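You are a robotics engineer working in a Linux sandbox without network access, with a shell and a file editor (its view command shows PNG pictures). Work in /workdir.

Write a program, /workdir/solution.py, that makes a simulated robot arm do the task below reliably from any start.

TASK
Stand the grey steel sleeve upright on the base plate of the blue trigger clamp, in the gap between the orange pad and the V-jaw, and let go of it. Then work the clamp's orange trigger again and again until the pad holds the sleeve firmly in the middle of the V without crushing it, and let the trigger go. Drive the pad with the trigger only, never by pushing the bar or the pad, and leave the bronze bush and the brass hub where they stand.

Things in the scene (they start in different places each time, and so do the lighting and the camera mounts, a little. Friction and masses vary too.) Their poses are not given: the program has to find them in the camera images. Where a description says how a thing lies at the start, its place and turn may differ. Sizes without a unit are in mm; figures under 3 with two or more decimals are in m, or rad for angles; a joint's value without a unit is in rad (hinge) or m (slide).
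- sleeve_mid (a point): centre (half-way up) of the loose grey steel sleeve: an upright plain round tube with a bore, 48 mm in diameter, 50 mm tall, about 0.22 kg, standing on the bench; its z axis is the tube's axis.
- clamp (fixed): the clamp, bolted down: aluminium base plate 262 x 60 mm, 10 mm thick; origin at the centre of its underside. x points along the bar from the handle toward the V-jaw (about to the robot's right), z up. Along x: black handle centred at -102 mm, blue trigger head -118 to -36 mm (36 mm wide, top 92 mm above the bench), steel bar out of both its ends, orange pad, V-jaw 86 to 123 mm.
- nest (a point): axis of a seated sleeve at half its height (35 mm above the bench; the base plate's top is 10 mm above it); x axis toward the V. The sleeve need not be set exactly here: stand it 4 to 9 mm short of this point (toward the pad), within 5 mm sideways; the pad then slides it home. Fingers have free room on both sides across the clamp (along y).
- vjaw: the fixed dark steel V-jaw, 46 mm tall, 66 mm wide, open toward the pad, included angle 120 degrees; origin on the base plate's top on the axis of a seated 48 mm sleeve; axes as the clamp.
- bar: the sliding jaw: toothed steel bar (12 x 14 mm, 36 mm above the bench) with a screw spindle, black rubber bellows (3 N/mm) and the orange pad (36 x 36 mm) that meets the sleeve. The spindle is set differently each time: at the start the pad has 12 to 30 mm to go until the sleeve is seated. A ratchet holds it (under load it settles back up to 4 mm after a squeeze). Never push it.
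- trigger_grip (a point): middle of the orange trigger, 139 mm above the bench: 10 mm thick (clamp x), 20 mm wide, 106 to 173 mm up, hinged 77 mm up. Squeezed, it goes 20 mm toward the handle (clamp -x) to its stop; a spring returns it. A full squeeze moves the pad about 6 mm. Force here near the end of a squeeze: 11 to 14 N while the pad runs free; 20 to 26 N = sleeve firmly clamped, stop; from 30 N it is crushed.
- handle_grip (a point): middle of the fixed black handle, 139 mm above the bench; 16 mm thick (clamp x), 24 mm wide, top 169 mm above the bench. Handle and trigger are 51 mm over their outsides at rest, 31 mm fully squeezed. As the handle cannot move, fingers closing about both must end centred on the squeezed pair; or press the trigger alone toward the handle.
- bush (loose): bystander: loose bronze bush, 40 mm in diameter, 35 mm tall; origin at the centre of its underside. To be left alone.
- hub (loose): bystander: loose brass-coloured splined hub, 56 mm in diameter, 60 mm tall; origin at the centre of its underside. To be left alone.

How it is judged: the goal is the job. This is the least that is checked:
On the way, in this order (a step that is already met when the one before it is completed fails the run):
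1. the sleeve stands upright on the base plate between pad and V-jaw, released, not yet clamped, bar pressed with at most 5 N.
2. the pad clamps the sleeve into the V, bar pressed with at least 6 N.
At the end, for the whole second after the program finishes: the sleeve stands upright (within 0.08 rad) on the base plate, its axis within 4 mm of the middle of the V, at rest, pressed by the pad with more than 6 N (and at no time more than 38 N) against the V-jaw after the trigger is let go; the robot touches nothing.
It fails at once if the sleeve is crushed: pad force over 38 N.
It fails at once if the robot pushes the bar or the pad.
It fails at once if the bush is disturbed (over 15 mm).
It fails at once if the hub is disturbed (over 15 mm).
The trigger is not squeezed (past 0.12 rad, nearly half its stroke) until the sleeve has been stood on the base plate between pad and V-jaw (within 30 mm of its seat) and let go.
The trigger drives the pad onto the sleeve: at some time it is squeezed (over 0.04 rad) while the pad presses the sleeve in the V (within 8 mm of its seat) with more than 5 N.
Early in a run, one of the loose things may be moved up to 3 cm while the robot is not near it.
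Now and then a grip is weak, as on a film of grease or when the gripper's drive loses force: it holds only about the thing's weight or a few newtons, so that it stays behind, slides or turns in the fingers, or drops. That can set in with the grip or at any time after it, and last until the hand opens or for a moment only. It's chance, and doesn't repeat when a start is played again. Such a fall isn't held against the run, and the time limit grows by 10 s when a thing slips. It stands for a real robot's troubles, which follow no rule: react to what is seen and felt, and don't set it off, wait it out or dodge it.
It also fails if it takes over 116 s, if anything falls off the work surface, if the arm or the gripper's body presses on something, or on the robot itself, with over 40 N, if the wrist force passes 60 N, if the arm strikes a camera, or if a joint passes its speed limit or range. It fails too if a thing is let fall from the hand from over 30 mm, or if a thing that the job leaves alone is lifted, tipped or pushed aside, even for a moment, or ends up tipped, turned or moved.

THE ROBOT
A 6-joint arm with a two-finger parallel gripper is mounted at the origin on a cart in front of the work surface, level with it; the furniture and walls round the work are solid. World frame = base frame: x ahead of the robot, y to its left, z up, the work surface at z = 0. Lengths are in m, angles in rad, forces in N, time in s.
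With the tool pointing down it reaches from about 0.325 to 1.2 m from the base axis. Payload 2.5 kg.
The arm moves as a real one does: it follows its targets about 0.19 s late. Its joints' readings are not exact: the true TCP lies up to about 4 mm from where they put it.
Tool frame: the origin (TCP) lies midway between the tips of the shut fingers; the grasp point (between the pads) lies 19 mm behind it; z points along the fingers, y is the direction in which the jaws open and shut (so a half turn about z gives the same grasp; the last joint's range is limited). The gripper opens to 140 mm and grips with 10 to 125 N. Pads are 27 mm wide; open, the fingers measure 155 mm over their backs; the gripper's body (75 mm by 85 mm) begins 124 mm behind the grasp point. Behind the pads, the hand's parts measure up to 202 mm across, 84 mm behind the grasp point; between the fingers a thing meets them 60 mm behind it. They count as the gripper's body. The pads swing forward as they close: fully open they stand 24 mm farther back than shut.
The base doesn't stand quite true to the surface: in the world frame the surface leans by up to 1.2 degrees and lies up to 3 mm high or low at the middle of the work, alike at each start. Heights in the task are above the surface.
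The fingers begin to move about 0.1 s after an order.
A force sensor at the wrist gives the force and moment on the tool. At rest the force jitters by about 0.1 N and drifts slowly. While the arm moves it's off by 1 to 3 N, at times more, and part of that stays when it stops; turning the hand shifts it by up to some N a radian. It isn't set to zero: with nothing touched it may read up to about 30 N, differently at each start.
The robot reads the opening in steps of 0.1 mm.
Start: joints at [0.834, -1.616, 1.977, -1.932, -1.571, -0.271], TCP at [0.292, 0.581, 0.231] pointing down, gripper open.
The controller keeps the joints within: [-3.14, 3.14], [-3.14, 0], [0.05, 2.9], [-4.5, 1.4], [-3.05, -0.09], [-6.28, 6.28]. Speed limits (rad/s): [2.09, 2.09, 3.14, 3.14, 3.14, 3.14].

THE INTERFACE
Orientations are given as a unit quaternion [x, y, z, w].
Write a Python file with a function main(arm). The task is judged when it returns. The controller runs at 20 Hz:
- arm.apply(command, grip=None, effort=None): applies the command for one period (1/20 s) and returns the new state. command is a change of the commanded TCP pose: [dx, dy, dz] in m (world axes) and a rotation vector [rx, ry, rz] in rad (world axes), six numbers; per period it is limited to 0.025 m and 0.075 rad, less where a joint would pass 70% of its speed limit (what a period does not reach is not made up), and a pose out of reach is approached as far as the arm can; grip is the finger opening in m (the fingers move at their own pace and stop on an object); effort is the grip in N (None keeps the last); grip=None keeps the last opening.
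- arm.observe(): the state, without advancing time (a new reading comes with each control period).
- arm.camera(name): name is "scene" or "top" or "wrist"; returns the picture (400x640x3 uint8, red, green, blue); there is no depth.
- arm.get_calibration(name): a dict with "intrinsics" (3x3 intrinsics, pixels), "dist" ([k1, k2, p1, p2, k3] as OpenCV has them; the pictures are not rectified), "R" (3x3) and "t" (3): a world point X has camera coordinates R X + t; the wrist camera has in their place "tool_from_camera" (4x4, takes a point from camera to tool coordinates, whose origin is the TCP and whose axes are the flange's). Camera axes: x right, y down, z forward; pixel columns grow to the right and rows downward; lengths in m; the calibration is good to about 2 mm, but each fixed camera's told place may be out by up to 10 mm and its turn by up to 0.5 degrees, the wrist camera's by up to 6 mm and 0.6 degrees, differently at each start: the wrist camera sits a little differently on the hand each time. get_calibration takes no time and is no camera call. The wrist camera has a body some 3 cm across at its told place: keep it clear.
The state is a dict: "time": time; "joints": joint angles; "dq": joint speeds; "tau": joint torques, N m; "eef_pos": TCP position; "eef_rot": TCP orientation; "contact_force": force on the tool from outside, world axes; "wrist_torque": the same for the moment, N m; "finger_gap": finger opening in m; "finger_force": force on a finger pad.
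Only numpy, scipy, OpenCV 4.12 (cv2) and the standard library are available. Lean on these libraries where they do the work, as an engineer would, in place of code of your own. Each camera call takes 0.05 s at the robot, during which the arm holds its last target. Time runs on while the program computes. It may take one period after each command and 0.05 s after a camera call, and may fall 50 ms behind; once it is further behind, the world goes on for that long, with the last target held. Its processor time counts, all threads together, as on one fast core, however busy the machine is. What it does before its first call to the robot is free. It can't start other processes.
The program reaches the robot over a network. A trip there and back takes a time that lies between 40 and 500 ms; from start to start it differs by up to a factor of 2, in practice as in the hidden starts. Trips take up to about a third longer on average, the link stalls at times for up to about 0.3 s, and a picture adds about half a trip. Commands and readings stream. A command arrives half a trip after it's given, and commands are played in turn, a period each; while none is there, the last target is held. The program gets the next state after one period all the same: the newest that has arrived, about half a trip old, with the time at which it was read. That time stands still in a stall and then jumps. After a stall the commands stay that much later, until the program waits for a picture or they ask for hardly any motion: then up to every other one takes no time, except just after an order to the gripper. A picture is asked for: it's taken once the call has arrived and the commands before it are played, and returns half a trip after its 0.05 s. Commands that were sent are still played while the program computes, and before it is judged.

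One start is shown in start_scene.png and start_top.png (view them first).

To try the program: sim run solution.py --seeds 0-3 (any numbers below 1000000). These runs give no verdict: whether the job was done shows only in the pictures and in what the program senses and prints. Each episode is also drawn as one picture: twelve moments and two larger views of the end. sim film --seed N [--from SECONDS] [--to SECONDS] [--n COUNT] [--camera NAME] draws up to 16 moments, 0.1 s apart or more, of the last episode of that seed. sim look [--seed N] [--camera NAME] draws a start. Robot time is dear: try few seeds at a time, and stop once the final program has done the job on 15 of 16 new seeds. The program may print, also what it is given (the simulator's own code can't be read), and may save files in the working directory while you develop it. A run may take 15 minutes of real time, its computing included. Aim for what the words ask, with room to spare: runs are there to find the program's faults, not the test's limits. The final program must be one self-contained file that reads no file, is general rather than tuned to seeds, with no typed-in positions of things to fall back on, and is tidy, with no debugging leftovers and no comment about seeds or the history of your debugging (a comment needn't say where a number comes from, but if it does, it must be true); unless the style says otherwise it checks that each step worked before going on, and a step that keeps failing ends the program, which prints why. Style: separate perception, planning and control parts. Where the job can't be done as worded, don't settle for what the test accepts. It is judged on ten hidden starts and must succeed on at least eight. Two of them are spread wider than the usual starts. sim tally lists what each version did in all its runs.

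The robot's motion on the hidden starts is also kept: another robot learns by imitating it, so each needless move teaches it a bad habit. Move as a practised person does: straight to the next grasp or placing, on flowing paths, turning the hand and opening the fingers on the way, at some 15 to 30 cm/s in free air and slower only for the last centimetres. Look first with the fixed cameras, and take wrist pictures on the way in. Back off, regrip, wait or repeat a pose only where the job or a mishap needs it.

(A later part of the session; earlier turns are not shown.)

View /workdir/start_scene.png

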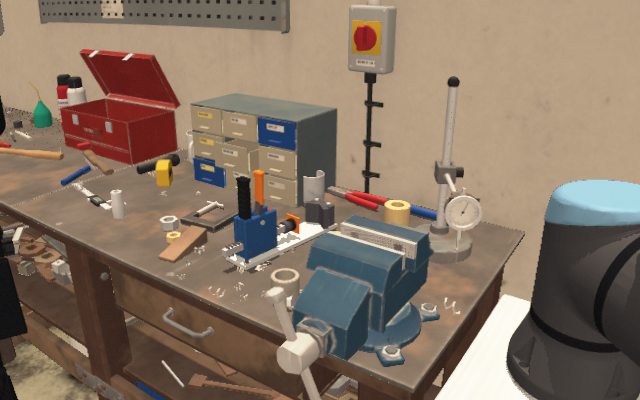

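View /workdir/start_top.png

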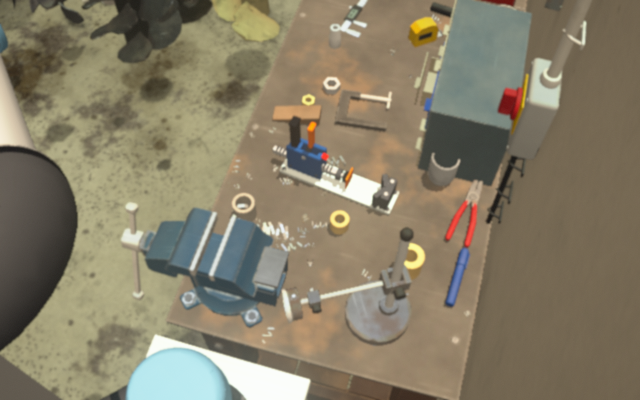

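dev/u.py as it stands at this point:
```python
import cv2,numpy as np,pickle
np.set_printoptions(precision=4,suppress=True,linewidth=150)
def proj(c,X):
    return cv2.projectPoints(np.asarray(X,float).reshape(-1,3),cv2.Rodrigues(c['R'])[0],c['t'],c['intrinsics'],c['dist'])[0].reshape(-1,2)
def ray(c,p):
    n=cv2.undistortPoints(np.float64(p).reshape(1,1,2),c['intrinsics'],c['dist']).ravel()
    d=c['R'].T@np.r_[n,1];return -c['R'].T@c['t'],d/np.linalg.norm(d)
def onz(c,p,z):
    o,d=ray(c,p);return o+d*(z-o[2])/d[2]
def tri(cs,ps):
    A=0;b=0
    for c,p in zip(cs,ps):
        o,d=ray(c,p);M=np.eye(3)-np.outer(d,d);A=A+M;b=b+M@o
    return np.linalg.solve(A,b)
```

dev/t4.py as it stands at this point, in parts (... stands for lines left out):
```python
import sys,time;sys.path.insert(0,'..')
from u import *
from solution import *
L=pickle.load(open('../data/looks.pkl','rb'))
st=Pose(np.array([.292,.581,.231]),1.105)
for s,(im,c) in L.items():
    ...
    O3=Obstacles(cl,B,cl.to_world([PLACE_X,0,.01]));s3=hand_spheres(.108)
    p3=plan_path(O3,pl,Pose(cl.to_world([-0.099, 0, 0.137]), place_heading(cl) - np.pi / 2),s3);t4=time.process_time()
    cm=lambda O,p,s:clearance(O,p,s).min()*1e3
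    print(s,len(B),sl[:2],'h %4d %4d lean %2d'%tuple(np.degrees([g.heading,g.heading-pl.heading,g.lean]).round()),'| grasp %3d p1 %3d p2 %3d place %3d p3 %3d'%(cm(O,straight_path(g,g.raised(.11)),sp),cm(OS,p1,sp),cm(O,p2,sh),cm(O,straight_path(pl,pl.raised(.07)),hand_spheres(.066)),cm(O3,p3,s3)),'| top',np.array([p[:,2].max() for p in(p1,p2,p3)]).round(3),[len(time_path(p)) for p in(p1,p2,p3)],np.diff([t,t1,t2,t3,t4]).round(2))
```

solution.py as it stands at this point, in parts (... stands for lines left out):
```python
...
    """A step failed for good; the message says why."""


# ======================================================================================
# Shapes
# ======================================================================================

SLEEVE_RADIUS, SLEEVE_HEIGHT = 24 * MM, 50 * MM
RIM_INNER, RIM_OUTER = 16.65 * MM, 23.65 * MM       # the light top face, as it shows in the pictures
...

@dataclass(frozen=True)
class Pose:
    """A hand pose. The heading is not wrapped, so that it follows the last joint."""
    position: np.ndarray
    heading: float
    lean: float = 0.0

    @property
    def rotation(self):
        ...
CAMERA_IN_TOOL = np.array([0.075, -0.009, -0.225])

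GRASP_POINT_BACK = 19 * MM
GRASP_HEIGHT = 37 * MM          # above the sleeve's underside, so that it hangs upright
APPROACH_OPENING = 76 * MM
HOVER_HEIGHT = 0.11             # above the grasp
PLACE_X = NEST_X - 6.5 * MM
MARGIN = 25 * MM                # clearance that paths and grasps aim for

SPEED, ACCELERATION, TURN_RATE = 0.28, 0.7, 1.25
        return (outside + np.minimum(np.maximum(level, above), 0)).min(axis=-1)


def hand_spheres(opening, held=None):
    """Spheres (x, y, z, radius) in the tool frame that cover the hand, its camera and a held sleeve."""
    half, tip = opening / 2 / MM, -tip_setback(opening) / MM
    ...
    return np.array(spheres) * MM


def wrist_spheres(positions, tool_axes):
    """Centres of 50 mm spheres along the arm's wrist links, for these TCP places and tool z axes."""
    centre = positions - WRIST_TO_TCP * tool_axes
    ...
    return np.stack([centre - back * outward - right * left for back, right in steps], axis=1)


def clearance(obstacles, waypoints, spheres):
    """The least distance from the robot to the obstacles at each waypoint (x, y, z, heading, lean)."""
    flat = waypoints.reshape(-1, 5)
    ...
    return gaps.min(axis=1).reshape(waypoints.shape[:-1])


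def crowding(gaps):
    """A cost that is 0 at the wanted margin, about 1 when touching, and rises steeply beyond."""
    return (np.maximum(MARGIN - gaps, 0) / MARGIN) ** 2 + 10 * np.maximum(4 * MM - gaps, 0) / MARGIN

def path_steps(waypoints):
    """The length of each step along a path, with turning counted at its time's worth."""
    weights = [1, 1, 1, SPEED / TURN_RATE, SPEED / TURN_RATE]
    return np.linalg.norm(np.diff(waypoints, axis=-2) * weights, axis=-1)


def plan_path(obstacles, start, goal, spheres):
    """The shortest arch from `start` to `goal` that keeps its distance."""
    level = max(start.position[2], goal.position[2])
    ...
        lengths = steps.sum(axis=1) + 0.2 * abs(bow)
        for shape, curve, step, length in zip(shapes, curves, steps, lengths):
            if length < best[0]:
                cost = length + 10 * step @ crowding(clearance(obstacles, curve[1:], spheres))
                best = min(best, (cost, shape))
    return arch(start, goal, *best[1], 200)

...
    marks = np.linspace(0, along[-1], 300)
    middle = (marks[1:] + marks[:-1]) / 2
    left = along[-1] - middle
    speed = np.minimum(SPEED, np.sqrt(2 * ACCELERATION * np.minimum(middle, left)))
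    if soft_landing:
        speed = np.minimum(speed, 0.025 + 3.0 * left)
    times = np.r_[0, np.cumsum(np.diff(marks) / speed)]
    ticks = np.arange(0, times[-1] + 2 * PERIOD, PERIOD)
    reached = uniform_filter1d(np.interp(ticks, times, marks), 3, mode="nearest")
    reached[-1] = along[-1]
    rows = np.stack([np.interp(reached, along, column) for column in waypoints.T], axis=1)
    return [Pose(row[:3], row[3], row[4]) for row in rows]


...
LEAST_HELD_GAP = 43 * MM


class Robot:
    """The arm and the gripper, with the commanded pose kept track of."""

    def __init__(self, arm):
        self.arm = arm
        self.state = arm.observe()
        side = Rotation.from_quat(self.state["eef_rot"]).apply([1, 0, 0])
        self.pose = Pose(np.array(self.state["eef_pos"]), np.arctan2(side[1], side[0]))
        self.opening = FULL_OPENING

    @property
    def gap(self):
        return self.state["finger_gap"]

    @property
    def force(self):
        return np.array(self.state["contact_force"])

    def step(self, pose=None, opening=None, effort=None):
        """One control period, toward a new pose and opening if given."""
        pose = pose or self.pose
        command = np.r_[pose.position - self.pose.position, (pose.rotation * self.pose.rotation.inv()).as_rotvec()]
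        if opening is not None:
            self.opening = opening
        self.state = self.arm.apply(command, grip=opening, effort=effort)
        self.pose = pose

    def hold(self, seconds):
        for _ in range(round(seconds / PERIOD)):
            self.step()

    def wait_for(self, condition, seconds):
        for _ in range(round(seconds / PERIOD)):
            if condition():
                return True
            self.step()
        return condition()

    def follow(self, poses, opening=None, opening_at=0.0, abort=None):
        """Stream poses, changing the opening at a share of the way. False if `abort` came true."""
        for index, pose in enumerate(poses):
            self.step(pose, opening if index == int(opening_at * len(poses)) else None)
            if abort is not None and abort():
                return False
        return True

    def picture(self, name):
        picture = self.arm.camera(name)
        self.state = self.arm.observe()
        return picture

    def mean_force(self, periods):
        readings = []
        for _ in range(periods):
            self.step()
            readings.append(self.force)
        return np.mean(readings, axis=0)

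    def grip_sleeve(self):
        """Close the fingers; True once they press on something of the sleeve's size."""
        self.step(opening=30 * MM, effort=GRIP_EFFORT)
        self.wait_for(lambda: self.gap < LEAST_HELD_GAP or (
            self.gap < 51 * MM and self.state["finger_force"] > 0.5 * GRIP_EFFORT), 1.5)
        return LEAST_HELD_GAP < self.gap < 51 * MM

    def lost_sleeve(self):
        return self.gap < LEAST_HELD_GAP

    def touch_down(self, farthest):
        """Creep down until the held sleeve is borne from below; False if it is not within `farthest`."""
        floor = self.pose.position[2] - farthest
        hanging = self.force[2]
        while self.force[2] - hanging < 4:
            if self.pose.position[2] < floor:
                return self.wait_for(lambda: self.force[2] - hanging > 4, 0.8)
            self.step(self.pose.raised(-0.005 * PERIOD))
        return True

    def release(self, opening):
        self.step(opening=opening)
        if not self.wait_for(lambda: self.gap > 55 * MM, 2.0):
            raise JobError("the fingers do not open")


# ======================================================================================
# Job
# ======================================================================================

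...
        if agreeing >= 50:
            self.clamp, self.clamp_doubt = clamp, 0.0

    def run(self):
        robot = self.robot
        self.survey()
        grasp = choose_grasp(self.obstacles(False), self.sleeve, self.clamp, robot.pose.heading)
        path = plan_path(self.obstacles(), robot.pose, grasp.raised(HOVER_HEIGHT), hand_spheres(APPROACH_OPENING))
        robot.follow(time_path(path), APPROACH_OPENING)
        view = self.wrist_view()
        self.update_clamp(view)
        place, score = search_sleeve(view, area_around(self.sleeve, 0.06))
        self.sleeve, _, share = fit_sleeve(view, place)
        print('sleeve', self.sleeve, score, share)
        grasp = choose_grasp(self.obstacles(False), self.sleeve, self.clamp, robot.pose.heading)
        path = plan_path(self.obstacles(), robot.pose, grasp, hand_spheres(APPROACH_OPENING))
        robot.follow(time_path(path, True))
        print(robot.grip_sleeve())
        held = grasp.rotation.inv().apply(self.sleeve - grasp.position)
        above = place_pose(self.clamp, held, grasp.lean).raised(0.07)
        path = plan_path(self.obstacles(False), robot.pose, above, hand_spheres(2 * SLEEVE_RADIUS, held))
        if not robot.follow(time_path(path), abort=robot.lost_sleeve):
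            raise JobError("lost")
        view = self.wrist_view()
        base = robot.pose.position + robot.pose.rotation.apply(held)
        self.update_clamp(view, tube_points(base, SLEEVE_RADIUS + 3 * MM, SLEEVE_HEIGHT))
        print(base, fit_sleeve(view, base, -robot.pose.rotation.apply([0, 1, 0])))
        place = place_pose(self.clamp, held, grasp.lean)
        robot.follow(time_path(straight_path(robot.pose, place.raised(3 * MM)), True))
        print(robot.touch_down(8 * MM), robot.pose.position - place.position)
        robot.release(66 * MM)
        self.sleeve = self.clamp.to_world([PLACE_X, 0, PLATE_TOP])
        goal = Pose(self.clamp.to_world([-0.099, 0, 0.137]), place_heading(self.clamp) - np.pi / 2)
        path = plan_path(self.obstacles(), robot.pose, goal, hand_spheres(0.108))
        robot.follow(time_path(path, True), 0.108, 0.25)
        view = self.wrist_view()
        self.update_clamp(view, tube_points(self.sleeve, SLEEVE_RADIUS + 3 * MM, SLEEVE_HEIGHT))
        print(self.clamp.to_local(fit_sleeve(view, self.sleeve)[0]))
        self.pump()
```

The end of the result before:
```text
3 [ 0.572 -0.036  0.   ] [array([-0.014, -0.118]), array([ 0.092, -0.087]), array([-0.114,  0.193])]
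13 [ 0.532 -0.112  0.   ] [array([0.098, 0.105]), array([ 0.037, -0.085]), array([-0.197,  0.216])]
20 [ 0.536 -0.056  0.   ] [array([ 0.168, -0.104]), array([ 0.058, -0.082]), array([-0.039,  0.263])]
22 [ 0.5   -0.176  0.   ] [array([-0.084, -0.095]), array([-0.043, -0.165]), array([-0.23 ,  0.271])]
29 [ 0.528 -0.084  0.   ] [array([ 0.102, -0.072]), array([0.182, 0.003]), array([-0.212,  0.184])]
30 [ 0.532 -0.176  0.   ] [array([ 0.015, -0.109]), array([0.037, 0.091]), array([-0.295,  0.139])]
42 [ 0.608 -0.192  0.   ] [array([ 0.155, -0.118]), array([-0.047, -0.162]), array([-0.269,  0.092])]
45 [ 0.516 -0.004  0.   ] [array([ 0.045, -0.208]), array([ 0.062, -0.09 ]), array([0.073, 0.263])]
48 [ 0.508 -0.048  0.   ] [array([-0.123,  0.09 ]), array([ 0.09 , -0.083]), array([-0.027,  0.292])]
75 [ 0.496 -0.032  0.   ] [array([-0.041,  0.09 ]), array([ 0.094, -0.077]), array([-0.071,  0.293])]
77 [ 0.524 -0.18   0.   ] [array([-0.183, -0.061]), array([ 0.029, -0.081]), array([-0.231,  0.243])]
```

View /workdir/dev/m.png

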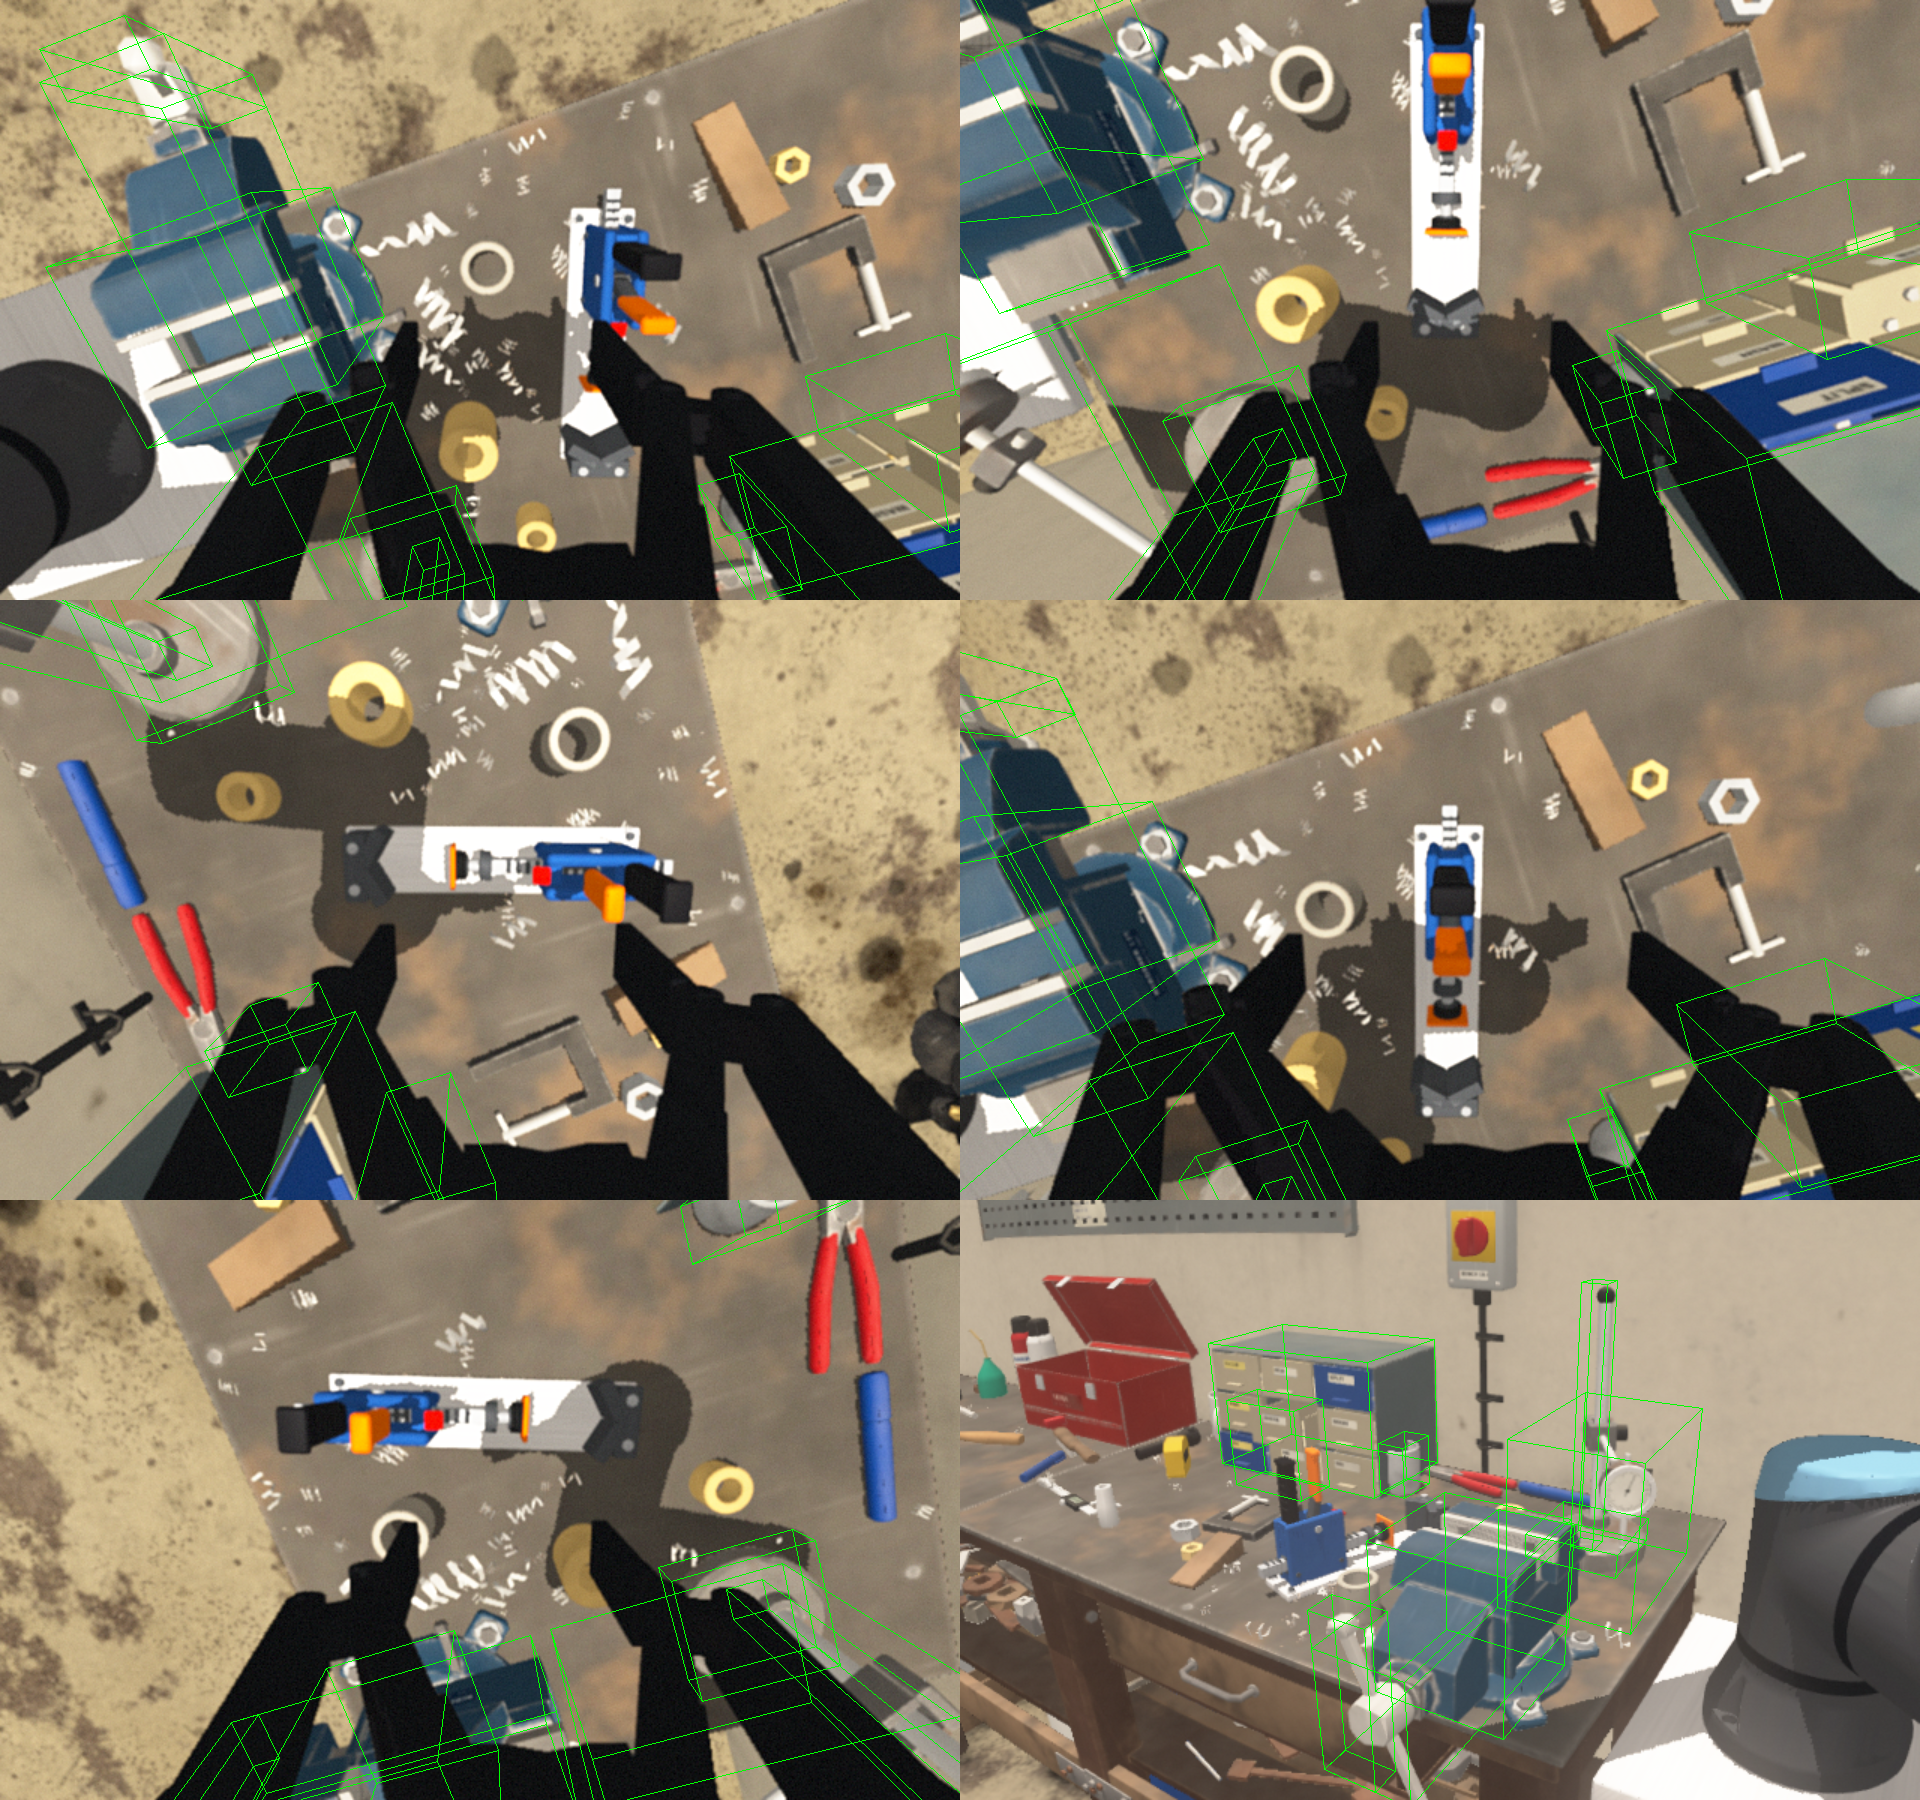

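```bash
cd /workdir/dev; python3 - <<'E'
s=open('../solution.py').read()
def rep(a,b):
    global s
    assert a in s,a
    s=s.replace(a,b)
rep('''    """A hand pose. The heading is not wrapped, so that it follows the last joint."""
    position: np.ndarray
    heading: float
    lean: float = 0.0
''','''    """A hand pose with its opening. The heading is not wrapped, so that it follows the last joint."""
    position: np.ndarray
    heading: float
    lean: float
    opening: float
''')
a=s.index('def hand_spheres');b=s.index('def wrist_spheres')
s=s[:a]+'''def hand_spheres(openings, held=None):
    """Spheres in the tool frame that cover the hand, its camera and a held sleeve.

    Returns their centres for each opening, and their radii.
    """
    # x, y, z and radius in mm, and the share of a finger's travel that the sphere makes
    finger = [(x, 5, z, 7, 1) for x in (-8, 8) for z in (-6, -26)]
    finger += [(0, 8, -52, 16, 1), (0, 13, -80, 20, 1), (0, 30, -115, 22, 0.5), (0, 45, -160, 24, 0)]
    spheres = [(x, side * y, z, r, side * share) for x, y, z, r, share in finger for side in (-1, 1)]
    spheres += [(0, 0, -z, 47, 0) for z in (180, 225, 270, 315)] + [(*CAMERA_IN_TOOL / MM, 26, 0)]
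    if held is not None:
        spheres += [(*point, 5, 0) for point in (held + (SLEEVE_RADIUS - 3 * MM) * circle(8) - 4 * MM * UP) / MM]
    spheres = np.array(spheres)
    centres = np.tile(spheres[:, :3] * MM, (len(openings), 1, 1))
    centres[..., 1] += np.outer(openings / 2, spheres[:, 4])
    centres[..., 2] -= np.outer(tip_setback(openings), np.abs(spheres[:, 4]))
    return centres, spheres[:, 3] * MM


'''+s[b:]
a=s.index('def clearance');b=s.index('def crowding')
s=s[:a]+'''def clearance(obstacles, waypoints, held=None):
    """The least distances from the hand, and from the wrist, to the obstacles at each waypoint."""
    flat = waypoints.reshape(-1, 6)
    rotations = hand_rotation(flat[:, 3], flat[:, 4]).as_matrix()
    centres, radii = hand_spheres(flat[:, 5], held)
    hand = obstacles.distance(flat[:, None, :3] + centres @ rotations.transpose(0, 2, 1)) - radii
    wrist = obstacles.distance(wrist_spheres(flat[:, :3], rotations[:, :, 2])) - 50 * MM
    return [gaps.min(axis=1).reshape(waypoints.shape[:-1]) for gaps in (hand, wrist)]


'''+s[b:]
a=s.index('def crowding');b=s.index('def arch')
s=s[:a]+'''def crowding(gaps, margin):
    """A cost that is 0 at the wanted margin and rises steeply near touching."""
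    return (np.maximum(margin - gaps, 0) / margin) ** 2 + 10 * np.maximum(4 * MM - gaps, 0) / margin


def waypoint(pose):
    return np.r_[pose.position, pose.heading, pose.lean, pose.opening]


def grasp_pose(sleeve, heading, height, lean):
    tool_axis = hand_rotation(heading, lean).apply(UP)
    return Pose(sleeve + height * UP + GRASP_POINT_BACK * tool_axis, heading, lean, APPROACH_OPENING)


def place_heading(clamp):
    """Jaws across the clamp, camera on the handle's side."""
    return clamp.yaw + np.pi


def place_point(clamp):
    return clamp.to_world([PLACE_X, 0, PLATE_TOP])


def place_pose(clamp, held, lean):
    """The pose that stands the held sleeve (its underside's centre in the tool frame) in the gap."""
    heading = place_heading(clamp)
    return Pose(place_point(clamp) - hand_rotation(heading, lean).apply(held), heading, lean, 2 * SLEEVE_RADIUS)


def trigger_pose(clamp):
    """Jaws along the bar, round handle and trigger, finger tips at the middle of the trigger."""
    return Pose(clamp.to_world([SQUEEZE_CENTRE_X, 0, TRIGGER_GRIP_Z - 2 * MM]),
                place_heading(clamp) - np.pi / 2, 0.0, TRIGGER_APPROACH_OPENING)


def choose_grasp(obstacles, sleeve, clamp, current_heading):
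    """The grasp with room for the hand and the wrist, here and at the clamp, and the least turning."""
    headings = place_heading(clamp) + np.radians(np.arange(-135, 136, 7.5))
    way_down = np.outer([0.0, 0.03, 0.06, HOVER_HEIGHT], [0, 0, 1, 0, 0, 0])
    turning = (np.abs(headings - current_heading) + np.abs(headings - place_heading(clamp))) / 2
    options = []
    for height, lean, awkwardness in GRASP_STYLES:
        grasps = [grasp_pose(sleeve, heading, height, lean) for heading in headings]
        hand, wrist = clearance(obstacles, np.array([waypoint(g) for g in grasps])[:, None] + way_down)
        hand, wrist = hand.min(axis=1), wrist.min(axis=1)
        place = grasp_pose(place_point(clamp), place_heading(clamp), height, lean)
        wrist_at_clamp = clearance(obstacles, waypoint(place))[1]
        tightness = crowding(hand, MARGIN) + crowding(wrist, WRIST_MARGIN) + crowding(wrist_at_clamp, WRIST_MARGIN)
        options += zip(6 * tightness + turning + awkwardness, hand, grasps)
    _, gap, grasp = min(options, key=lambda option: option[0])
    if gap < -5 * MM:
        raise JobError("there is no room for the hand round the sleeve")
    return grasp


'''+s[b:]
rep('GRASP_HEIGHT = 37 * MM          # above the sleeve\'s underside, so that it hangs upright','''# Height of the grasp point over the sleeve's underside, lean of the hand, and cost. The high
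# and leaning grasps keep the wrist off tall furniture.
GRASP_STYLES = [(39 * MM, 0.0, 0.0), (49 * MM, 0.0, 0.3), (47 * MM, 0.14, 1.0), (45 * MM, 0.28, 1.6)]''')
rep("MARGIN = 25 * MM                # clearance that paths and grasps aim for","SQUEEZE_CENTRE_X = -99 * MM\nTRIGGER_APPROACH_OPENING = 112 * MM\nMARGIN, WRIST_MARGIN = 25 * MM, 15 * MM     # clearances that paths and grasps aim for")
rep('weights = [1, 1, 1, SPEED / TURN_RATE, SPEED / TURN_RATE]','weights = [1, 1, 1, SPEED / TURN_RATE, SPEED / TURN_RATE, 0]')
rep('def plan_path(obstacles, start, goal, spheres):','def plan_path(obstacles, start, goal, held=None):')
rep('''                cost = length + 10 * step @ crowding(clearance(obstacles, curve[1:], spheres))
''','''                hand, wrist = clearance(obstacles, curve[1:], held)
                cost = length + 10 * step @ (crowding(hand, MARGIN) + crowding(wrist, WRIST_MARGIN))
''')
rep('''    speed = np.minimum(SPEED, np.sqrt(2 * ACCELERATION * np.minimum(middle, left)))
    if soft_landing:
        speed = np.minimum(speed, 0.025 + 3.0 * left)
''','''    places = np.stack([np.interp(marks, along, column) for column in waypoints.T[:3]], axis=1)
    bend = np.linalg.norm(np.gradient(np.diff(places, axis=0), axis=0), axis=1) / marks[1] ** 2
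    limit = np.minimum(SPEED, np.sqrt(ACCELERATION / (gaussian_filter1d(bend, 4) + 1e-6)))
    if soft_landing:
        limit = np.minimum(limit, 0.025 + 3.0 * left)
    reachable = np.min(limit ** 2 + 2 * ACCELERATION * np.abs(middle - middle[:, None]), axis=1)
    speed = np.sqrt(np.minimum(reachable, 2 * ACCELERATION * np.minimum(middle, left)))
''')
rep('return [Pose(row[:3], row[3], row[4]) for row in rows]','return [Pose(row[:3], *row[3:]) for row in rows]')
a=s.index('class Robot');
s=s[:a]+'''class Robot:
    """The arm and the gripper, with the commanded pose kept track of."""

    def __init__(self, arm):
        self.arm = arm
        self.state = arm.observe()
        side = Rotation.from_quat(self.state["eef_rot"]).apply([1, 0, 0])
        self.pose = Pose(np.array(self.state["eef_pos"]), np.arctan2(side[1], side[0]), 0.0, self.gap)

    @property
    def gap(self):
        return self.state["finger_gap"]

    @property
    def force(self):
        return np.array(self.state["contact_force"])

    def step(self, pose=None, effort=None):
        """One control period, toward a new pose if one is given."""
        pose = pose or self.pose
        command = np.r_[pose.position - self.pose.position, (pose.rotation * self.pose.rotation.inv()).as_rotvec()]
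        grip = pose.opening if abs(pose.opening - self.pose.opening) > 1e-7 else None
        self.state = self.arm.apply(command, grip=grip, effort=effort)
        self.pose = pose

    def set_opening(self, opening, effort=None):
        self.step(replace(self.pose, opening=opening), effort)

    def hold(self, seconds):
        for _ in range(round(seconds / PERIOD)):
            self.step()

    def wait_for(self, condition, seconds):
        for _ in range(round(seconds / PERIOD)):
            if condition():
                return True
            self.step()
        return condition()

    def follow(self, poses, abort=None):
        """Stream the poses. False if `abort` came true on the way."""
        for pose in poses:
            self.step(pose)
            if abort is not None and abort():
                return False
        return True

    def picture(self, name):
        picture = self.arm.camera(name)
        self.state = self.arm.observe()
        return picture

    def mean_force(self, periods):
        readings = []
        for _ in range(periods):
            self.step()
            readings.append(self.force)
        return np.mean(readings, axis=0)

    def grip_sleeve(self):
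        """Close the fingers; True once they press on something of the sleeve's size."""
        self.set_opening(30 * MM, GRIP_EFFORT)
        self.wait_for(lambda: self.lost_sleeve() or (
            self.gap < 51 * MM and self.state["finger_force"] > 0.5 * GRIP_EFFORT), 1.5)
        self.pose = replace(self.pose, opening=2 * SLEEVE_RADIUS)
        return LEAST_HELD_GAP < self.gap < 51 * MM

    def lost_sleeve(self):
        return self.gap < LEAST_HELD_GAP

    def touch_down(self, farthest):
        """Creep down until the held sleeve is borne from below; False if it is not within `farthest`."""
        floor = self.pose.position[2] - farthest
        hanging = self.force[2]
        while self.force[2] - hanging < 4:
            if self.pose.position[2] < floor:
                return self.wait_for(lambda: self.force[2] - hanging > 4, 0.8)
            self.step(self.pose.raised(-0.005 * PERIOD))
        return True

    def release(self):
        self.set_opening(62 * MM)
        if not self.wait_for(lambda: self.gap > 55 * MM, 2.0):
            raise JobError("the fingers do not open")

'''+s[s.index('\n# ======================================================================================\n# Job'):]
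a=s.index('    def run(self)');b=s.index('def main')
s=s[:a]+'''    def run(self):
        robot = self.robot
        self.survey()
        grasp = choose_grasp(self.obstacles(False), self.sleeve, self.clamp, robot.pose.heading)
        robot.follow(time_path(plan_path(self.obstacles(), robot.pose, grasp.raised(HOVER_HEIGHT))))
        view = self.wrist_view()
        self.update_clamp(view)
        place, score = search_sleeve(view, area_around(self.sleeve, 0.06))
        self.sleeve, _, share = fit_sleeve(view, place)
        print('sleeve', self.sleeve, score, share)
        grasp = choose_grasp(self.obstacles(False), self.sleeve, self.clamp, robot.pose.heading)
        robot.follow(time_path(plan_path(self.obstacles(), robot.pose, grasp), True))
        print(robot.grip_sleeve())
        held = grasp.rotation.inv().apply(self.sleeve - grasp.position)
        above = place_pose(self.clamp, held, grasp.lean).raised(0.07)
        if not robot.follow(time_path(plan_path(self.obstacles(False), robot.pose, above, held)), abort=robot.lost_sleeve):
            raise JobError("lost")
        view = self.wrist_view()
        base = robot.pose.position + robot.pose.rotation.apply(held)
        self.update_clamp(view, tube_points(base, SLEEVE_RADIUS + 3 * MM, SLEEVE_HEIGHT))
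        print(base, fit_sleeve(view, base, -robot.pose.rotation.apply([0, 1, 0])))
        place = place_pose(self.clamp, held, grasp.lean)
        robot.follow(time_path(straight_path(robot.pose, place.raised(3 * MM)), True))
        print(robot.touch_down(8 * MM), robot.pose.position - place.position)
        robot.release()
        self.sleeve = place_point(self.clamp)
        robot.follow(time_path(plan_path(self.obstacles(), robot.pose, trigger_pose(self.clamp))))
        view = self.wrist_view()
        self.update_clamp(view, tube_points(self.sleeve, SLEEVE_RADIUS + 3 * MM, SLEEVE_HEIGHT))
        print(self.clamp.to_local(fit_sleeve(view, self.sleeve)[0]))
        self.pump()


'''+s[b:]
open('../solution.py','w').write(s)
E
cat > t4.py <<'E'
import sys,time;sys.path.insert(0,'..')
from u import *
from solution import *
L=pickle.load(open('../data/looks.pkl','rb'))
st=Pose(np.array([.292,.581,.231]),1.105,0,.14)
for s,(im,c) in L.items():
    v=View(im,c,c['R'],c['t']);cl,sc=search_clamp(v);sl,ss=search_sleeve(v,excluded=cl.covers);B=search_brass(v)
    t=time.process_time();O=Obstacles(cl,B);OS=Obstacles(cl,B,sl)
    try:g=choose_grasp(O,sl,cl,st.heading)
    except JobError: print(s,'NO ROOM',sl);continue
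    p1=plan_path(Obstacles(cl,B,sl,.015),st,g.raised(HOVER_HEIGHT))
    held=g.rotation.inv().apply(sl-g.position);pl=place_pose(cl,held,g.lean)
    p2=plan_path(O,replace(g,opening=.048),pl.raised(.07),held)
    O3=Obstacles(cl,B,cl.to_world([PLACE_X,0,.01]));pl=replace(pl,opening=.062)
    p3=plan_path(O3,pl,trigger_pose(cl))
    cm=lambda O,p,h=None:'%3d/%3d'%tuple(min(99,g.min()*1e3) for g in clearance(O,p,h))
    print(s,sl[:2].round(2),'h %4d %4d lean %2d'%tuple(np.degrees([g.heading,g.heading-pl.heading,g.lean]).round()),'z%.3f'%g.position[2],'| g %s p1 %s p2 %s pl %s p3 %s'%(cm(O,straight_path(g,g.raised(.11))),cm(OS,p1),cm(O,p2,held),cm(O,straight_path(pl,pl.raised(.07))),cm(O,p3[60:])),np.array([p[:,2].max() for p in(p1,p2,p3)]).round(2),[len(time_path(p)) for p in(p1,p2,p3)])
E
python3 t4.py
cat > rec.py <<'E'

class _Rec:
    def __init__(s,arm): s.a=arm;s.log=[];s.pics=[];s.cal={n:arm.get_calibration(n) for n in('scene','top','wrist')}
    def apply(s,c,grip=None,effort=None):
        st=s.a.apply(c,grip=grip,effort=effort);s.log.append((c,grip,effort,st));return st
    def observe(s): return s.a.observe()
    def get_calibration(s,n): return s.a.get_calibration(n)
    def camera(s,n):
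        im=s.a.camera(n);s.pics.append((n,im,s.a.observe(),len(s.log)));return im
_main=main
def main(arm):
    import pickle
    np.set_printoptions(precision=4,suppress=True,linewidth=150)
    r=_Rec(arm)
    try:_main(r)
    finally:
        key='%05d'%(int(r.pics[0][1].astype(np.int64).sum())%100000)
        pickle.dump(dict(log=r.log,pics=r.pics,cal=r.cal),open('/workdir/data/r_%s.pkl'%key,'wb'));print('rec',key)
E
cat > exp1.py <<'E'

def _pump(self):
    r=self.robot;ax=self.clamp.rotation.apply([1,0,0])
    for k,(eff,low) in enumerate([(10,.044),(20,.044),(40,.034)]+[(40,.043)]*7):
        r.set_opening(.088,eff);r.hold(.9);f0=r.mean_force(3)@ax;F=[]
        for g in np.r_[np.arange(.088,low,-.0015 if k<3 else -.001),[low]*14]:
            r.set_opening(g);F.append(r.force@ax-f0)
            if F[-1]>(24 if k>2 else 32):break
        print('stroke',k,len(r.arm.log),max(F),r.gap)
        r.set_opening(.088);r.hold(.5);v=self.wrist_view()
        if k>2 and max(F)>21:break
    r.set_opening(.112);r.hold(.4)
    r.follow(time_path(straight_path(r.pose,r.pose.raised(.1))));self.wrist_view()
    for p in([.45,-.16,.40],[.43,-.26,.40]):
        r.follow(time_path(straight_path(r.pose,Pose(np.array(p),np.pi,0,.14))));self.wrist_view()
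Job.pump=_pump
E
cat ../solution.py exp1.py rec.py > run.py; cd ..; sim run dev/run.py --seeds 0
```

```text
0 [0.49 0.03] h   69    0 lean  0 z0.030 | g  29/ 99 p1  45/ 99 p2  21/ 75 pl   4/ 12 p3  14/ 99 [0.23 0.13 0.19] [54, 29, 45]
1 [ 0.56 -0.17] h   19  -98 lean  8 z0.028 | g  25/ 53 p1  62/ 99 p2  23/ 53 pl   3/ 96 p3  15/ 99 [0.23 0.12 0.19] [70, 41, 46]
2 [ 0.52 -0.03] h   68  -22 lean  0 z0.020 | g  43/ 69 p1  61/ 99 p2  21/ 69 pl   4/ 99 p3  14/ 99 [0.23 0.1  0.19] [59, 25, 46]
3 [ 0.41 -0.16] h   30  -45 lean  0 z0.020 | g  18/ 58 p1  19/ 99 p2  18/ 58 pl   4/ 30 p3  14/ 99 [0.23 0.12 0.19] [66, 32, 46]
4 [0.56 0.04] h   57    0 lean  8 z0.028 | g  59/ 99 p1  74/ 99 p2  23/ 75 pl   3/ 18 p3  14/ 99 [0.23 0.12 0.19] [56, 34, 46]
5 [ 0.49 -0.05] h   92   22 lean  0 z0.030 | g  24/ 62 p1  52/ 99 p2  19/ 62 pl   4/ 18 p3  14/ 99 [0.23 0.11 0.19] [60, 27, 45]
6 [ 0.52 -0.26] h   48  -60 lean 16 z0.027 | g  42/ 14 p1  50/ 99 p2  20/ 14 pl   2/ 99 p3  14/ 99 [0.23 0.12 0.19] [74, 35, 46]
7 [0.45 0.02] h   42  -15 lean  0 z0.030 | g  21/ 99 p1  34/ 99 p2  21/ 78 pl   4/ 17 p3  15/ 99 [0.23 0.14 0.19] [55, 30, 45]
8 [ 0.43 -0.3 ] h  -11  -98 lean 16 z0.027 | g  40/ 13 p1  42/ 36 p2  20/ 13 pl   2/ 99 p3  14/ 99 [0.23 0.12 0.19] [79, 46, 46]
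9 [ 0.57 -0.17] h   60  -45 lean  0 z0.030 | g  22/ 14 p1  58/ 99 p2  21/ 14 pl   4/ 99 p3  14/ 99 [0.23 0.13 0.19] [69, 29, 45]
10 [ 0.55 -0.1 ] h   70  -22 lean  0 z0.020 | g  27/ 28 p1  65/ 99 p2  19/ 28 pl   4/ 94 p3  14/ 99 [0.23 0.1  0.19] [64, 24, 46]
11 [ 0.44 -0.17] h   69  -30 lean  0 z0.020 | g  27/ 25 p1  24/ 99 p2  21/ 25 pl   4/ 43 p3  15/ 99 [0.23 0.12 0.19] [67, 28, 46]
12 [ 0.53 -0.08] h   29  -22 lean  8 z0.028 | g  20/ 69 p1  50/ 99 p2  21/ 69 pl   3/ 18 p3  14/ 99 [0.23 0.12 0.19] [63, 26, 46]
13 [0.46 0.09] h   68   -8 lean 16 z0.027 | g  25/ 99 p1  34/ 99 p2  20/ 71 pl   2/ 29 p3  14/ 99 [0.23 0.14 0.19] [50, 37, 46]
14 [ 0.44 -0.07] h  105   15 lean  0 z0.020 | g  24/ 67 p1  29/ 99 p2  21/ 67 pl   4/ 47 p3  15/ 99 [0.23 0.12 0.19] [61, 25, 46]
15 [ 0.41 -0.14] h   39  -30 lean  8 z0.028 | g  22/ 45 p1  18/ 99 p2  19/ 45 pl   3/ 13 p3  14/ 99 [0.23 0.11 0.19] [65, 26, 46]
16 [0.51 0.  ] h   66  -30 lean  0 z0.020 | g  58/ 93 p1  58/ 99 p2  21/ 93 pl   4/ 99 p3  14/ 99 [0.23 0.1  0.19] [57, 31, 46]
17 [ 0.53 -0.01] h   63    0 lean  0 z0.020 | g  20/ 83 p1  37/ 99 p2  19/ 70 pl   4/ 14 p3  15/ 99 [0.23 0.1  0.19] [58, 25, 46]
18 [ 0.43 -0.1 ] h   49  -38 lean  0 z0.020 | g  24/ 62 p1  28/ 99 p2  21/ 61 pl   4/ 52 p3  14/ 99 [0.23 0.1  0.19] [62, 30, 46]
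19 [ 0.45 -0.21] h   64  -22 lean  0 z0.030 | g  22/ 13 p1  25/ 99 p2  21/ 13 pl   4/ 90 p3  14/ 99 [0.23 0.14 0.19] [69, 33, 45]
20 [ 0.44 -0.04] h   69  -30 lean  0 z0.020 | g  20/ 81 p1  25/ 99 p2  19/ 72 pl   4/ 16 p3  15/ 99 [0.23 0.12 0.19] [58, 28, 46]
21 [0.51 0.05] h   57    0 lean  8 z0.028 | g  77/ 99 p1  65/ 99 p2  21/ 77 pl   3/ 21 p3  14/ 99 [0.23 0.11 0.19] [53, 31, 46]
22 [0.52 0.02] h   69  -15 lean  0 z0.030 | g  38/ 99 p1  68/ 99 p2  19/ 70 pl   4/  0 p3  14/ 99 [0.23 0.13 0.19] [55, 38, 45]
23 [ 0.53 -0.17] h  110   38 lean 16 z0.027 | g  25/ 30 p1  59/ 84 p2  20/ 30 pl   2/ 81 p3  14/ 99 [0.23 0.12 0.19] [70, 27, 46]
24 [ 0.45 -0.17] h   75  -15 lean  0 z0.020 | g  25/ 21 p1  27/ 99 p2  17/ 21 pl   4/ 50 p3  15/ 99 [0.23 0.12 0.19] [67, 28, 46]
25 [ 0.46 -0.27] h  102   30 lean 16 z0.027 | g  32/ 18 p1  23/ 75 p2  20/ 18 pl   2/ 93 p3  14/ 99 [0.23 0.12 0.19] [75, 30, 46]
26 [ 0.44 -0.3 ] h  -14 -128 lean 16 z0.027 | g  41/ 17 p1  48/ 33 p2  20/ 17 pl   2/ 99 p3  15/ 99 [0.23 0.12 0.19] [79, 54, 46]
27 [ 0.5  -0.11] h   69  -15 lean  0 z0.020 | g  39/ 20 p1  54/ 99 p2  21/ 20 pl   4/ 84 p3  14/ 99 [0.23 0.12 0.19] [64, 26, 46]
28 [ 0.47 -0.07] h   70  -22 lean  0 z0.020 | g  28/ 53 p1  42/ 99 p2  18/ 53 pl   4/ 66 p3  14/ 99 [0.23 0.12 0.19] [61, 30, 46]
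29 [0.48 0.05] h   40  -22 lean  0 z0.030 | g  24/ 99 p1  39/ 99 p2  21/ 76 pl   4/ 14 p3  14/ 99 [0.23 0.14 0.19] [53, 32, 45]
30 [0.56 0.01] h   78   15 lean  0 z0.030 | g  22/ 99 p1  60/ 99 p2  21/ 70 pl   4/  0 p3  14/ 99 [0.23 0.14 0.19] [57, 36, 45]
31 [ 0.48 -0.24] h  114   15 lean 16 z0.027 | g  51/ 19 p1  40/ 73 p2  20/ 17 pl   2/ 99 p3  14/ 99 [0.23 0.11 0.19] [74, 30, 46]
32 [ 0.44 -0.19] h   62  -22 lean  8 z0.028 | g  17/ 16 p1  22/ 99 p2  23/ 16 pl   3/ 13 p3  14/ 99 [0.23 0.12 0.19] [68, 25, 46]
33 [0.52 0.08] h   70   -8 lean 16 z0.027 | g  26/ 99 p1  61/ 99 p2  20/ 69 pl   2/ 28 p3  14/ 99 [0.23 0.14 0.19] [52, 37, 46]
34 [ 0.49 -0.3 ] h   22  -68 lean 16 z0.027 | g  38/ 15 p1  55/ 65 p2  20/ 15 pl   2/ 99 p3  14/ 99 [0.23 0.12 0.19] [77, 38, 46]
35 [ 0.52 -0.03] h   68  -37 lean  0 z0.020 | g  50/ 73 p1  60/ 99 p2  21/ 73 pl   4/ 99 p3  14/ 99 [0.23 0.1  0.19] [59, 28, 46]
36 [ 0.44 -0.27] h  129   60 lean  8 z0.028 | g  17/ 18 p1  25/ 94 p2  19/ 18 pl   3/ 17 p3  14/ 99 [0.25 0.12 0.19] [77, 33, 46]
37 [ 0.46 -0.15] h   68  -22 lean  0 z0.020 | g  49/ 14 p1  43/ 99 p2  21/ 14 pl   4/ 99 p3  14/ 99 [0.23 0.12 0.19] [66, 31, 46]
38 [0.45 0.06] h   52  -38 lean  0 z0.020 | g  21/ 99 p1  33/ 99 p2  18/ 81 pl   4/ 32 p3  14/ 99 [0.23 0.12 0.19] [52, 32, 46]
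39 [0.52 0.03] h   66  -30 lean  0 z0.020 | g  50/ 99 p1  63/ 99 p2  21/ 99 pl   4/ 99 p3  14/ 99 [0.23 0.12 0.19] [55, 33, 46]
40 [ 0.46 -0.01] h   57  -15 lean  0 z0.030 | g  22/ 92 p1  37/ 99 p2  21/ 74 pl   4/ 15 p3  14/ 99 [0.23 0.11 0.19] [56, 28, 45]
41 [ 0.54 -0.02] h   61  -38 lean  0 z0.020 | g  22/ 77 p1  38/ 99 p2  20/ 69 pl   4/ 98 p3  15/ 99 [0.23 0.1  0.19] [59, 31, 46]
42 [0.54 0.1 ] h   69    0 lean  0 z0.020 | g  99/ 99 p1  82/ 99 p2  21/ 70 pl  -6/ 21 p3  14/ 99 [0.23 0.12 0.19] [51, 41, 47]
43 [ 0.56 -0.18] h  127    7 lean 16 z0.027 | g  26/ 19 p1  39/ 73 p2  20/ 19 pl   2/ 90 p3  14/ 99 [0.23 0.12 0.19] [72, 25, 46]
44 [ 0.47 -0.05] h   66  -30 lean  0 z0.020 | g  38/ 61 p1  43/ 99 p2  21/ 61 pl   4/ 66 p3  15/ 99 [0.23 0.1  0.19] [60, 27, 46]
45 [ 0.51 -0.23] h   44  -68 lean 16 z0.027 | g  53/ 16 p1  50/ 99 p2  20/ 16 pl   2/ 99 p3  14/ 99 [0.23 0.12 0.19] [72, 36, 46]
46 [ 0.45 -0.22] h   96    0 lean  8 z0.028 | g  28/ 15 p1  25/ 95 p2  23/ 15 pl   3/ 99 p3  15/ 99 [0.23 0.12 0.19] [71, 33, 46]
47 [0.56 0.08] h   48    0 lean 16 z0.027 | g  99/ 99 p1  90/ 99 p2  20/ 71 pl   2/ 17 p3  14/ 99 [0.23 0.12 0.19] [53, 38, 46]
48 [ 0.44 -0.3 ] h   -6 -105 lean 16 z0.027 | g  48/ 12 p1  42/ 39 p2  20/ 12 pl   2/ 71 p3  14/ 99 [0.23 0.12 0.19] [78, 46, 46]
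49 [ 0.55 -0.23] h   51  -45 lean  8 z0.028 | g  31/ 14 p1  52/ 99 p2  22/ 14 pl   3/ 81 p3  14/ 99 [0.23 0.12 0.19] [72, 29, 46]
50 [ 0.43 -0.29] h  -14 -112 lean 16 z0.027 | g  33/ 13 p1  45/ 37 p2  20/ 13 pl   2/ 17 p3  15/ 99 [0.23 0.12 0.19] [78, 46, 46]
51 [ 0.47 -0.15] h   64  -22 lean  0 z0.030 | g  39/ 14 p1  47/ 99 p2  21/ 14 pl   4/ 59 p3  15/ 99 [0.23 0.13 0.19] [66, 27, 45]
52 [ 0.51 -0.13] h   66  -30 lean  0 z0.030 | g  47/ 12 p1  59/ 99 p2  21/ 12 pl   4/ 94 p3  14/ 99 [0.23 0.13 0.19] [65, 27, 45]
53 [0.44 0.06] h   28  -53 lean  0 z0.020 | g  26/ 99 p1  34/ 99 p2  21/ 75 pl   4/ 21 p3  15/ 99 [0.23 0.12 0.19] [53, 36, 46]
54 [ 0.44 -0.28] h  132   30 lean  8 z0.028 | g  17/ 13 p1  23/ 91 p2  17/ 13 pl   3/ 21 p3  14/ 99 [0.25 0.12 0.19] [78, 28, 46]
55 [ 0.55 -0.17] h   66  -30 lean  8 z0.028 | g  43/ 24 p1  66/ 99 p2  23/ 24 pl   3/ 99 p3  15/ 99 [0.23 0.12 0.19] [69, 28, 46]
56 [ 0.48 -0.08] h   64  -22 lean  0 z0.020 | g  56/ 47 p1  45/ 99 p2  21/ 47 pl   4/ 82 p3  14/ 99 [0.23 0.1  0.19] [61, 28, 46]
57 [ 0.48 -0.26] h  114   45 lean 16 z0.027 | g  51/ 13 p1  40/ 70 p2  20/ 13 pl   2/ 80 p3  14/ 99 [0.23 0.12 0.19] [75, 31, 46]
58 [ 0.44 -0.1 ] h   60    0 lean 16 z0.027 | g  42/ 81 p1  34/ 99 p2  20/ 78 pl   2/ 33 p3  14/ 99 [0.23 0.12 0.19] [62, 26, 46]
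59 [ 0.51 -0.07] h   88   -8 lean  0 z0.020 | g  29/ 45 p1  55/ 99 p2  21/ 45 pl   4/ 93 p3  14/ 99 [0.23 0.1  0.19] [62, 25, 46]
60 [ 0.47 -0.1 ] h   66  -45 lean  0 z0.020 | g  43/ 36 p1  43/ 99 p2  21/ 36 pl   4/ 61 p3  14/ 99 [0.23 0.1  0.19] [62, 28, 46]
61 [ 0.51 -0.19] h   70   -8 lean 16 z0.027 | g  43/ 21 p1  57/ 95 p2  17/ 21 pl   2/ 99 p3  14/ 99 [0.23 0.12 0.19] [69, 26, 46]
62 [ 0.49 -0.01] h   66  -15 lean  0 z0.020 | g  47/ 88 p1  49/ 99 p2  21/ 88 pl   4/ 79 p3  15/ 99 [0.23 0.1  0.19] [57, 25, 46]
63 [0.53 0.02] h   68  -22 lean  0 z0.020 | g  26/ 99 p1  58/ 99 p2  21/ 99 pl   4/ 99 p3  15/ 99 [0.23 0.12 0.19] [56, 27, 46]
64 [ 0.48 -0.27] h  120   45 lean 16 z0.027 | g  24/ 15 p1  34/ 70 p2  20/ 15 pl   2/ 61 p3  14/ 99 [0.23 0.12 0.19] [76, 30, 46]
65 [ 0.45 -0.01] h   56   -7 lean  0 z0.020 | g  17/ 94 p1  31/ 99 p2  21/ 81 pl   4/ 31 p3  15/ 99 [0.23 0.12 0.19] [56, 25, 46]
66 [ 0.48 -0.07] h   67  -53 lean  0 z0.020 | g  47/ 52 p1  48/ 99 p2  21/ 52 pl   4/ 99 p3  14/ 99 [0.23 0.1  0.19] [61, 32, 46]
67 [ 0.42 -0.17] h   57  -15 lean 16 z0.027 | g  12/ 36 p1  24/ 99 p2  20/ 36 pl   2/ 15 p3  14/ 99 [0.23 0.12 0.19] [68, 24, 46]
68 [ 0.54 -0.22] h   -2  -98 lean  8 z0.028 | g  23/ 24 p1  70/ 94 p2  23/ 24 pl   3/ 98 p3  14/ 99 [0.23 0.12 0.19] [74, 42, 46]
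69 [ 0.45 -0.02] h   93  -15 lean  0 z0.020 | g  27/ 87 p1  25/ 99 p2  21/ 79 pl   4/ 87 p3  14/ 99 [0.23 0.1  0.19] [58, 30, 46]
70 [ 0.48 -0.03] h   69  -15 lean  0 z0.020 | g  31/ 75 p1  48/ 99 p2  19/ 75 pl   4/ 33 p3  15/ 99 [0.23 0.1  0.19] [58, 24, 46]
71 [ 0.57 -0.12] h   44  -38 lean  0 z0.030 | g  24/ 27 p1  33/ 99 p2  21/ 27 pl   4/ 15 p3  14/ 99 [0.25 0.13 0.19] [68, 27, 45]
72 [ 0.47 -0.24] h  104   22 lean 16 z0.027 | g  41/ 19 p1  32/ 76 p2  20/ 19 pl   2/ 99 p3  15/ 99 [0.23 0.12 0.19] [74, 31, 46]
73 [ 0.56 -0.1 ] h   68  -68 lean  0 z0.020 | g  25/ 33 p1  37/ 99 p2  21/ 33 pl   4/ 99 p3  14/ 99 [0.23 0.12 0.19] [64, 34, 46]
74 [ 0.43 -0.11] h   52  -53 lean  0 z0.020 | g  23/ 60 p1  26/ 99 p2  21/ 60 pl   4/ 63 p3  14/ 99 [0.23 0.12 0.19] [62, 32, 46]
75 [ 0.58 -0.16] h   34  -53 lean  0 z0.020 | g  22/ 22 p1  31/ 99 p2  21/ 22 pl   4/ 31 p3  14/ 99 [0.23 0.12 0.19] [69, 31, 46]
76 [ 0.44 -0.3 ] h  110   -8 lean 16 z0.027 | g  16/ 23 p1  21/ 75 p2  16/ 23 pl   2/ 91 p3  15/ 99 [0.25 0.11 0.19] [79, 32, 46]
77 [ 0.43 -0.09] h   62  -22 lean  0 z0.030 | g  22/ 67 p1  30/ 99 p2  20/ 67 pl   4/  0 p3  14/ 99 [0.23 0.13 0.19] [61, 29, 45]
78 [ 0.45 -0.25] h  129   30 lean  8 z0.028 | g  28/ 15 p1  23/ 92 p2  20/ 15 pl   3/ 99 p3  14/ 99 [0.23 0.12 0.19] [75, 33, 46]
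79 [ 0.55 -0.23] h   57  -45 lean  8 z0.028 | g  22/ 14 p1  44/ 99 p2  23/ 14 pl   3/ 99 p3  15/ 99 [0.23 0.12 0.19] [73, 33, 46]
seed 0: stopped at 39.58 s: the force at the wrist passed 60 N (39.58 s, 0.2 s of it while the program computed)
  peaks (forces smoothed over 0.04 s; joint_speed as a share of its limit): {'wrist_N': 60.46, 'joint_speed': 0.43}
  printed:
    clamp Clamp(origin=array([ 0.5646, -0.0765, -0.0018]), yaw=np.float64(-1.9181179885342658), tilt=(np.float64(-0.0027298663768931864), np.float64(0.00012703787133290303))) 121
    sleeve [0.4917 0.0198 0.0003] 0.8839970231056213 0.8958333333333334
    True
    clamp Clamp(origin=array([ 0.5645, -0.0766, -0.0038]), yaw=np.float64(-1.9151089731691988), tilt=(np.float64(-0.007170134691088513), np.float64(0.0042783124301518745))) 166
    [ 0.5406 -0.1428  0.0784] (array([ 0.5405, -0.1422,  0.078 ]), np.float64(-0.0036107594907068366), 0.59375)
    True [0.     0.     0.0018]
    clamp Clamp(origin=array([ 0.5659, -0.0761, -0.0018]), yaw=np.float64(-1.9167734070646423), tilt=(np.float64(-0.00029173548130018417), np.float64(0.008847625489172856))) 127
    [0.0701 0.0014 0.0114]
    stroke 0 276 13.15176725859942 0.044199999999999996
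    stroke 1 358 13.09172956307033 0.044199999999999996
    stroke 2 446 21.926455998884034 0.034408
    stroke 3 543 15.182895389961422 0.043248
    stroke 4 640 19.47516848068314 0.043384
    stroke 5 718 27.203114759256707 0.055216
    rec 91570
seed 0 drawn, picture: /workdir/pics/film_4_0.png
1 run
```

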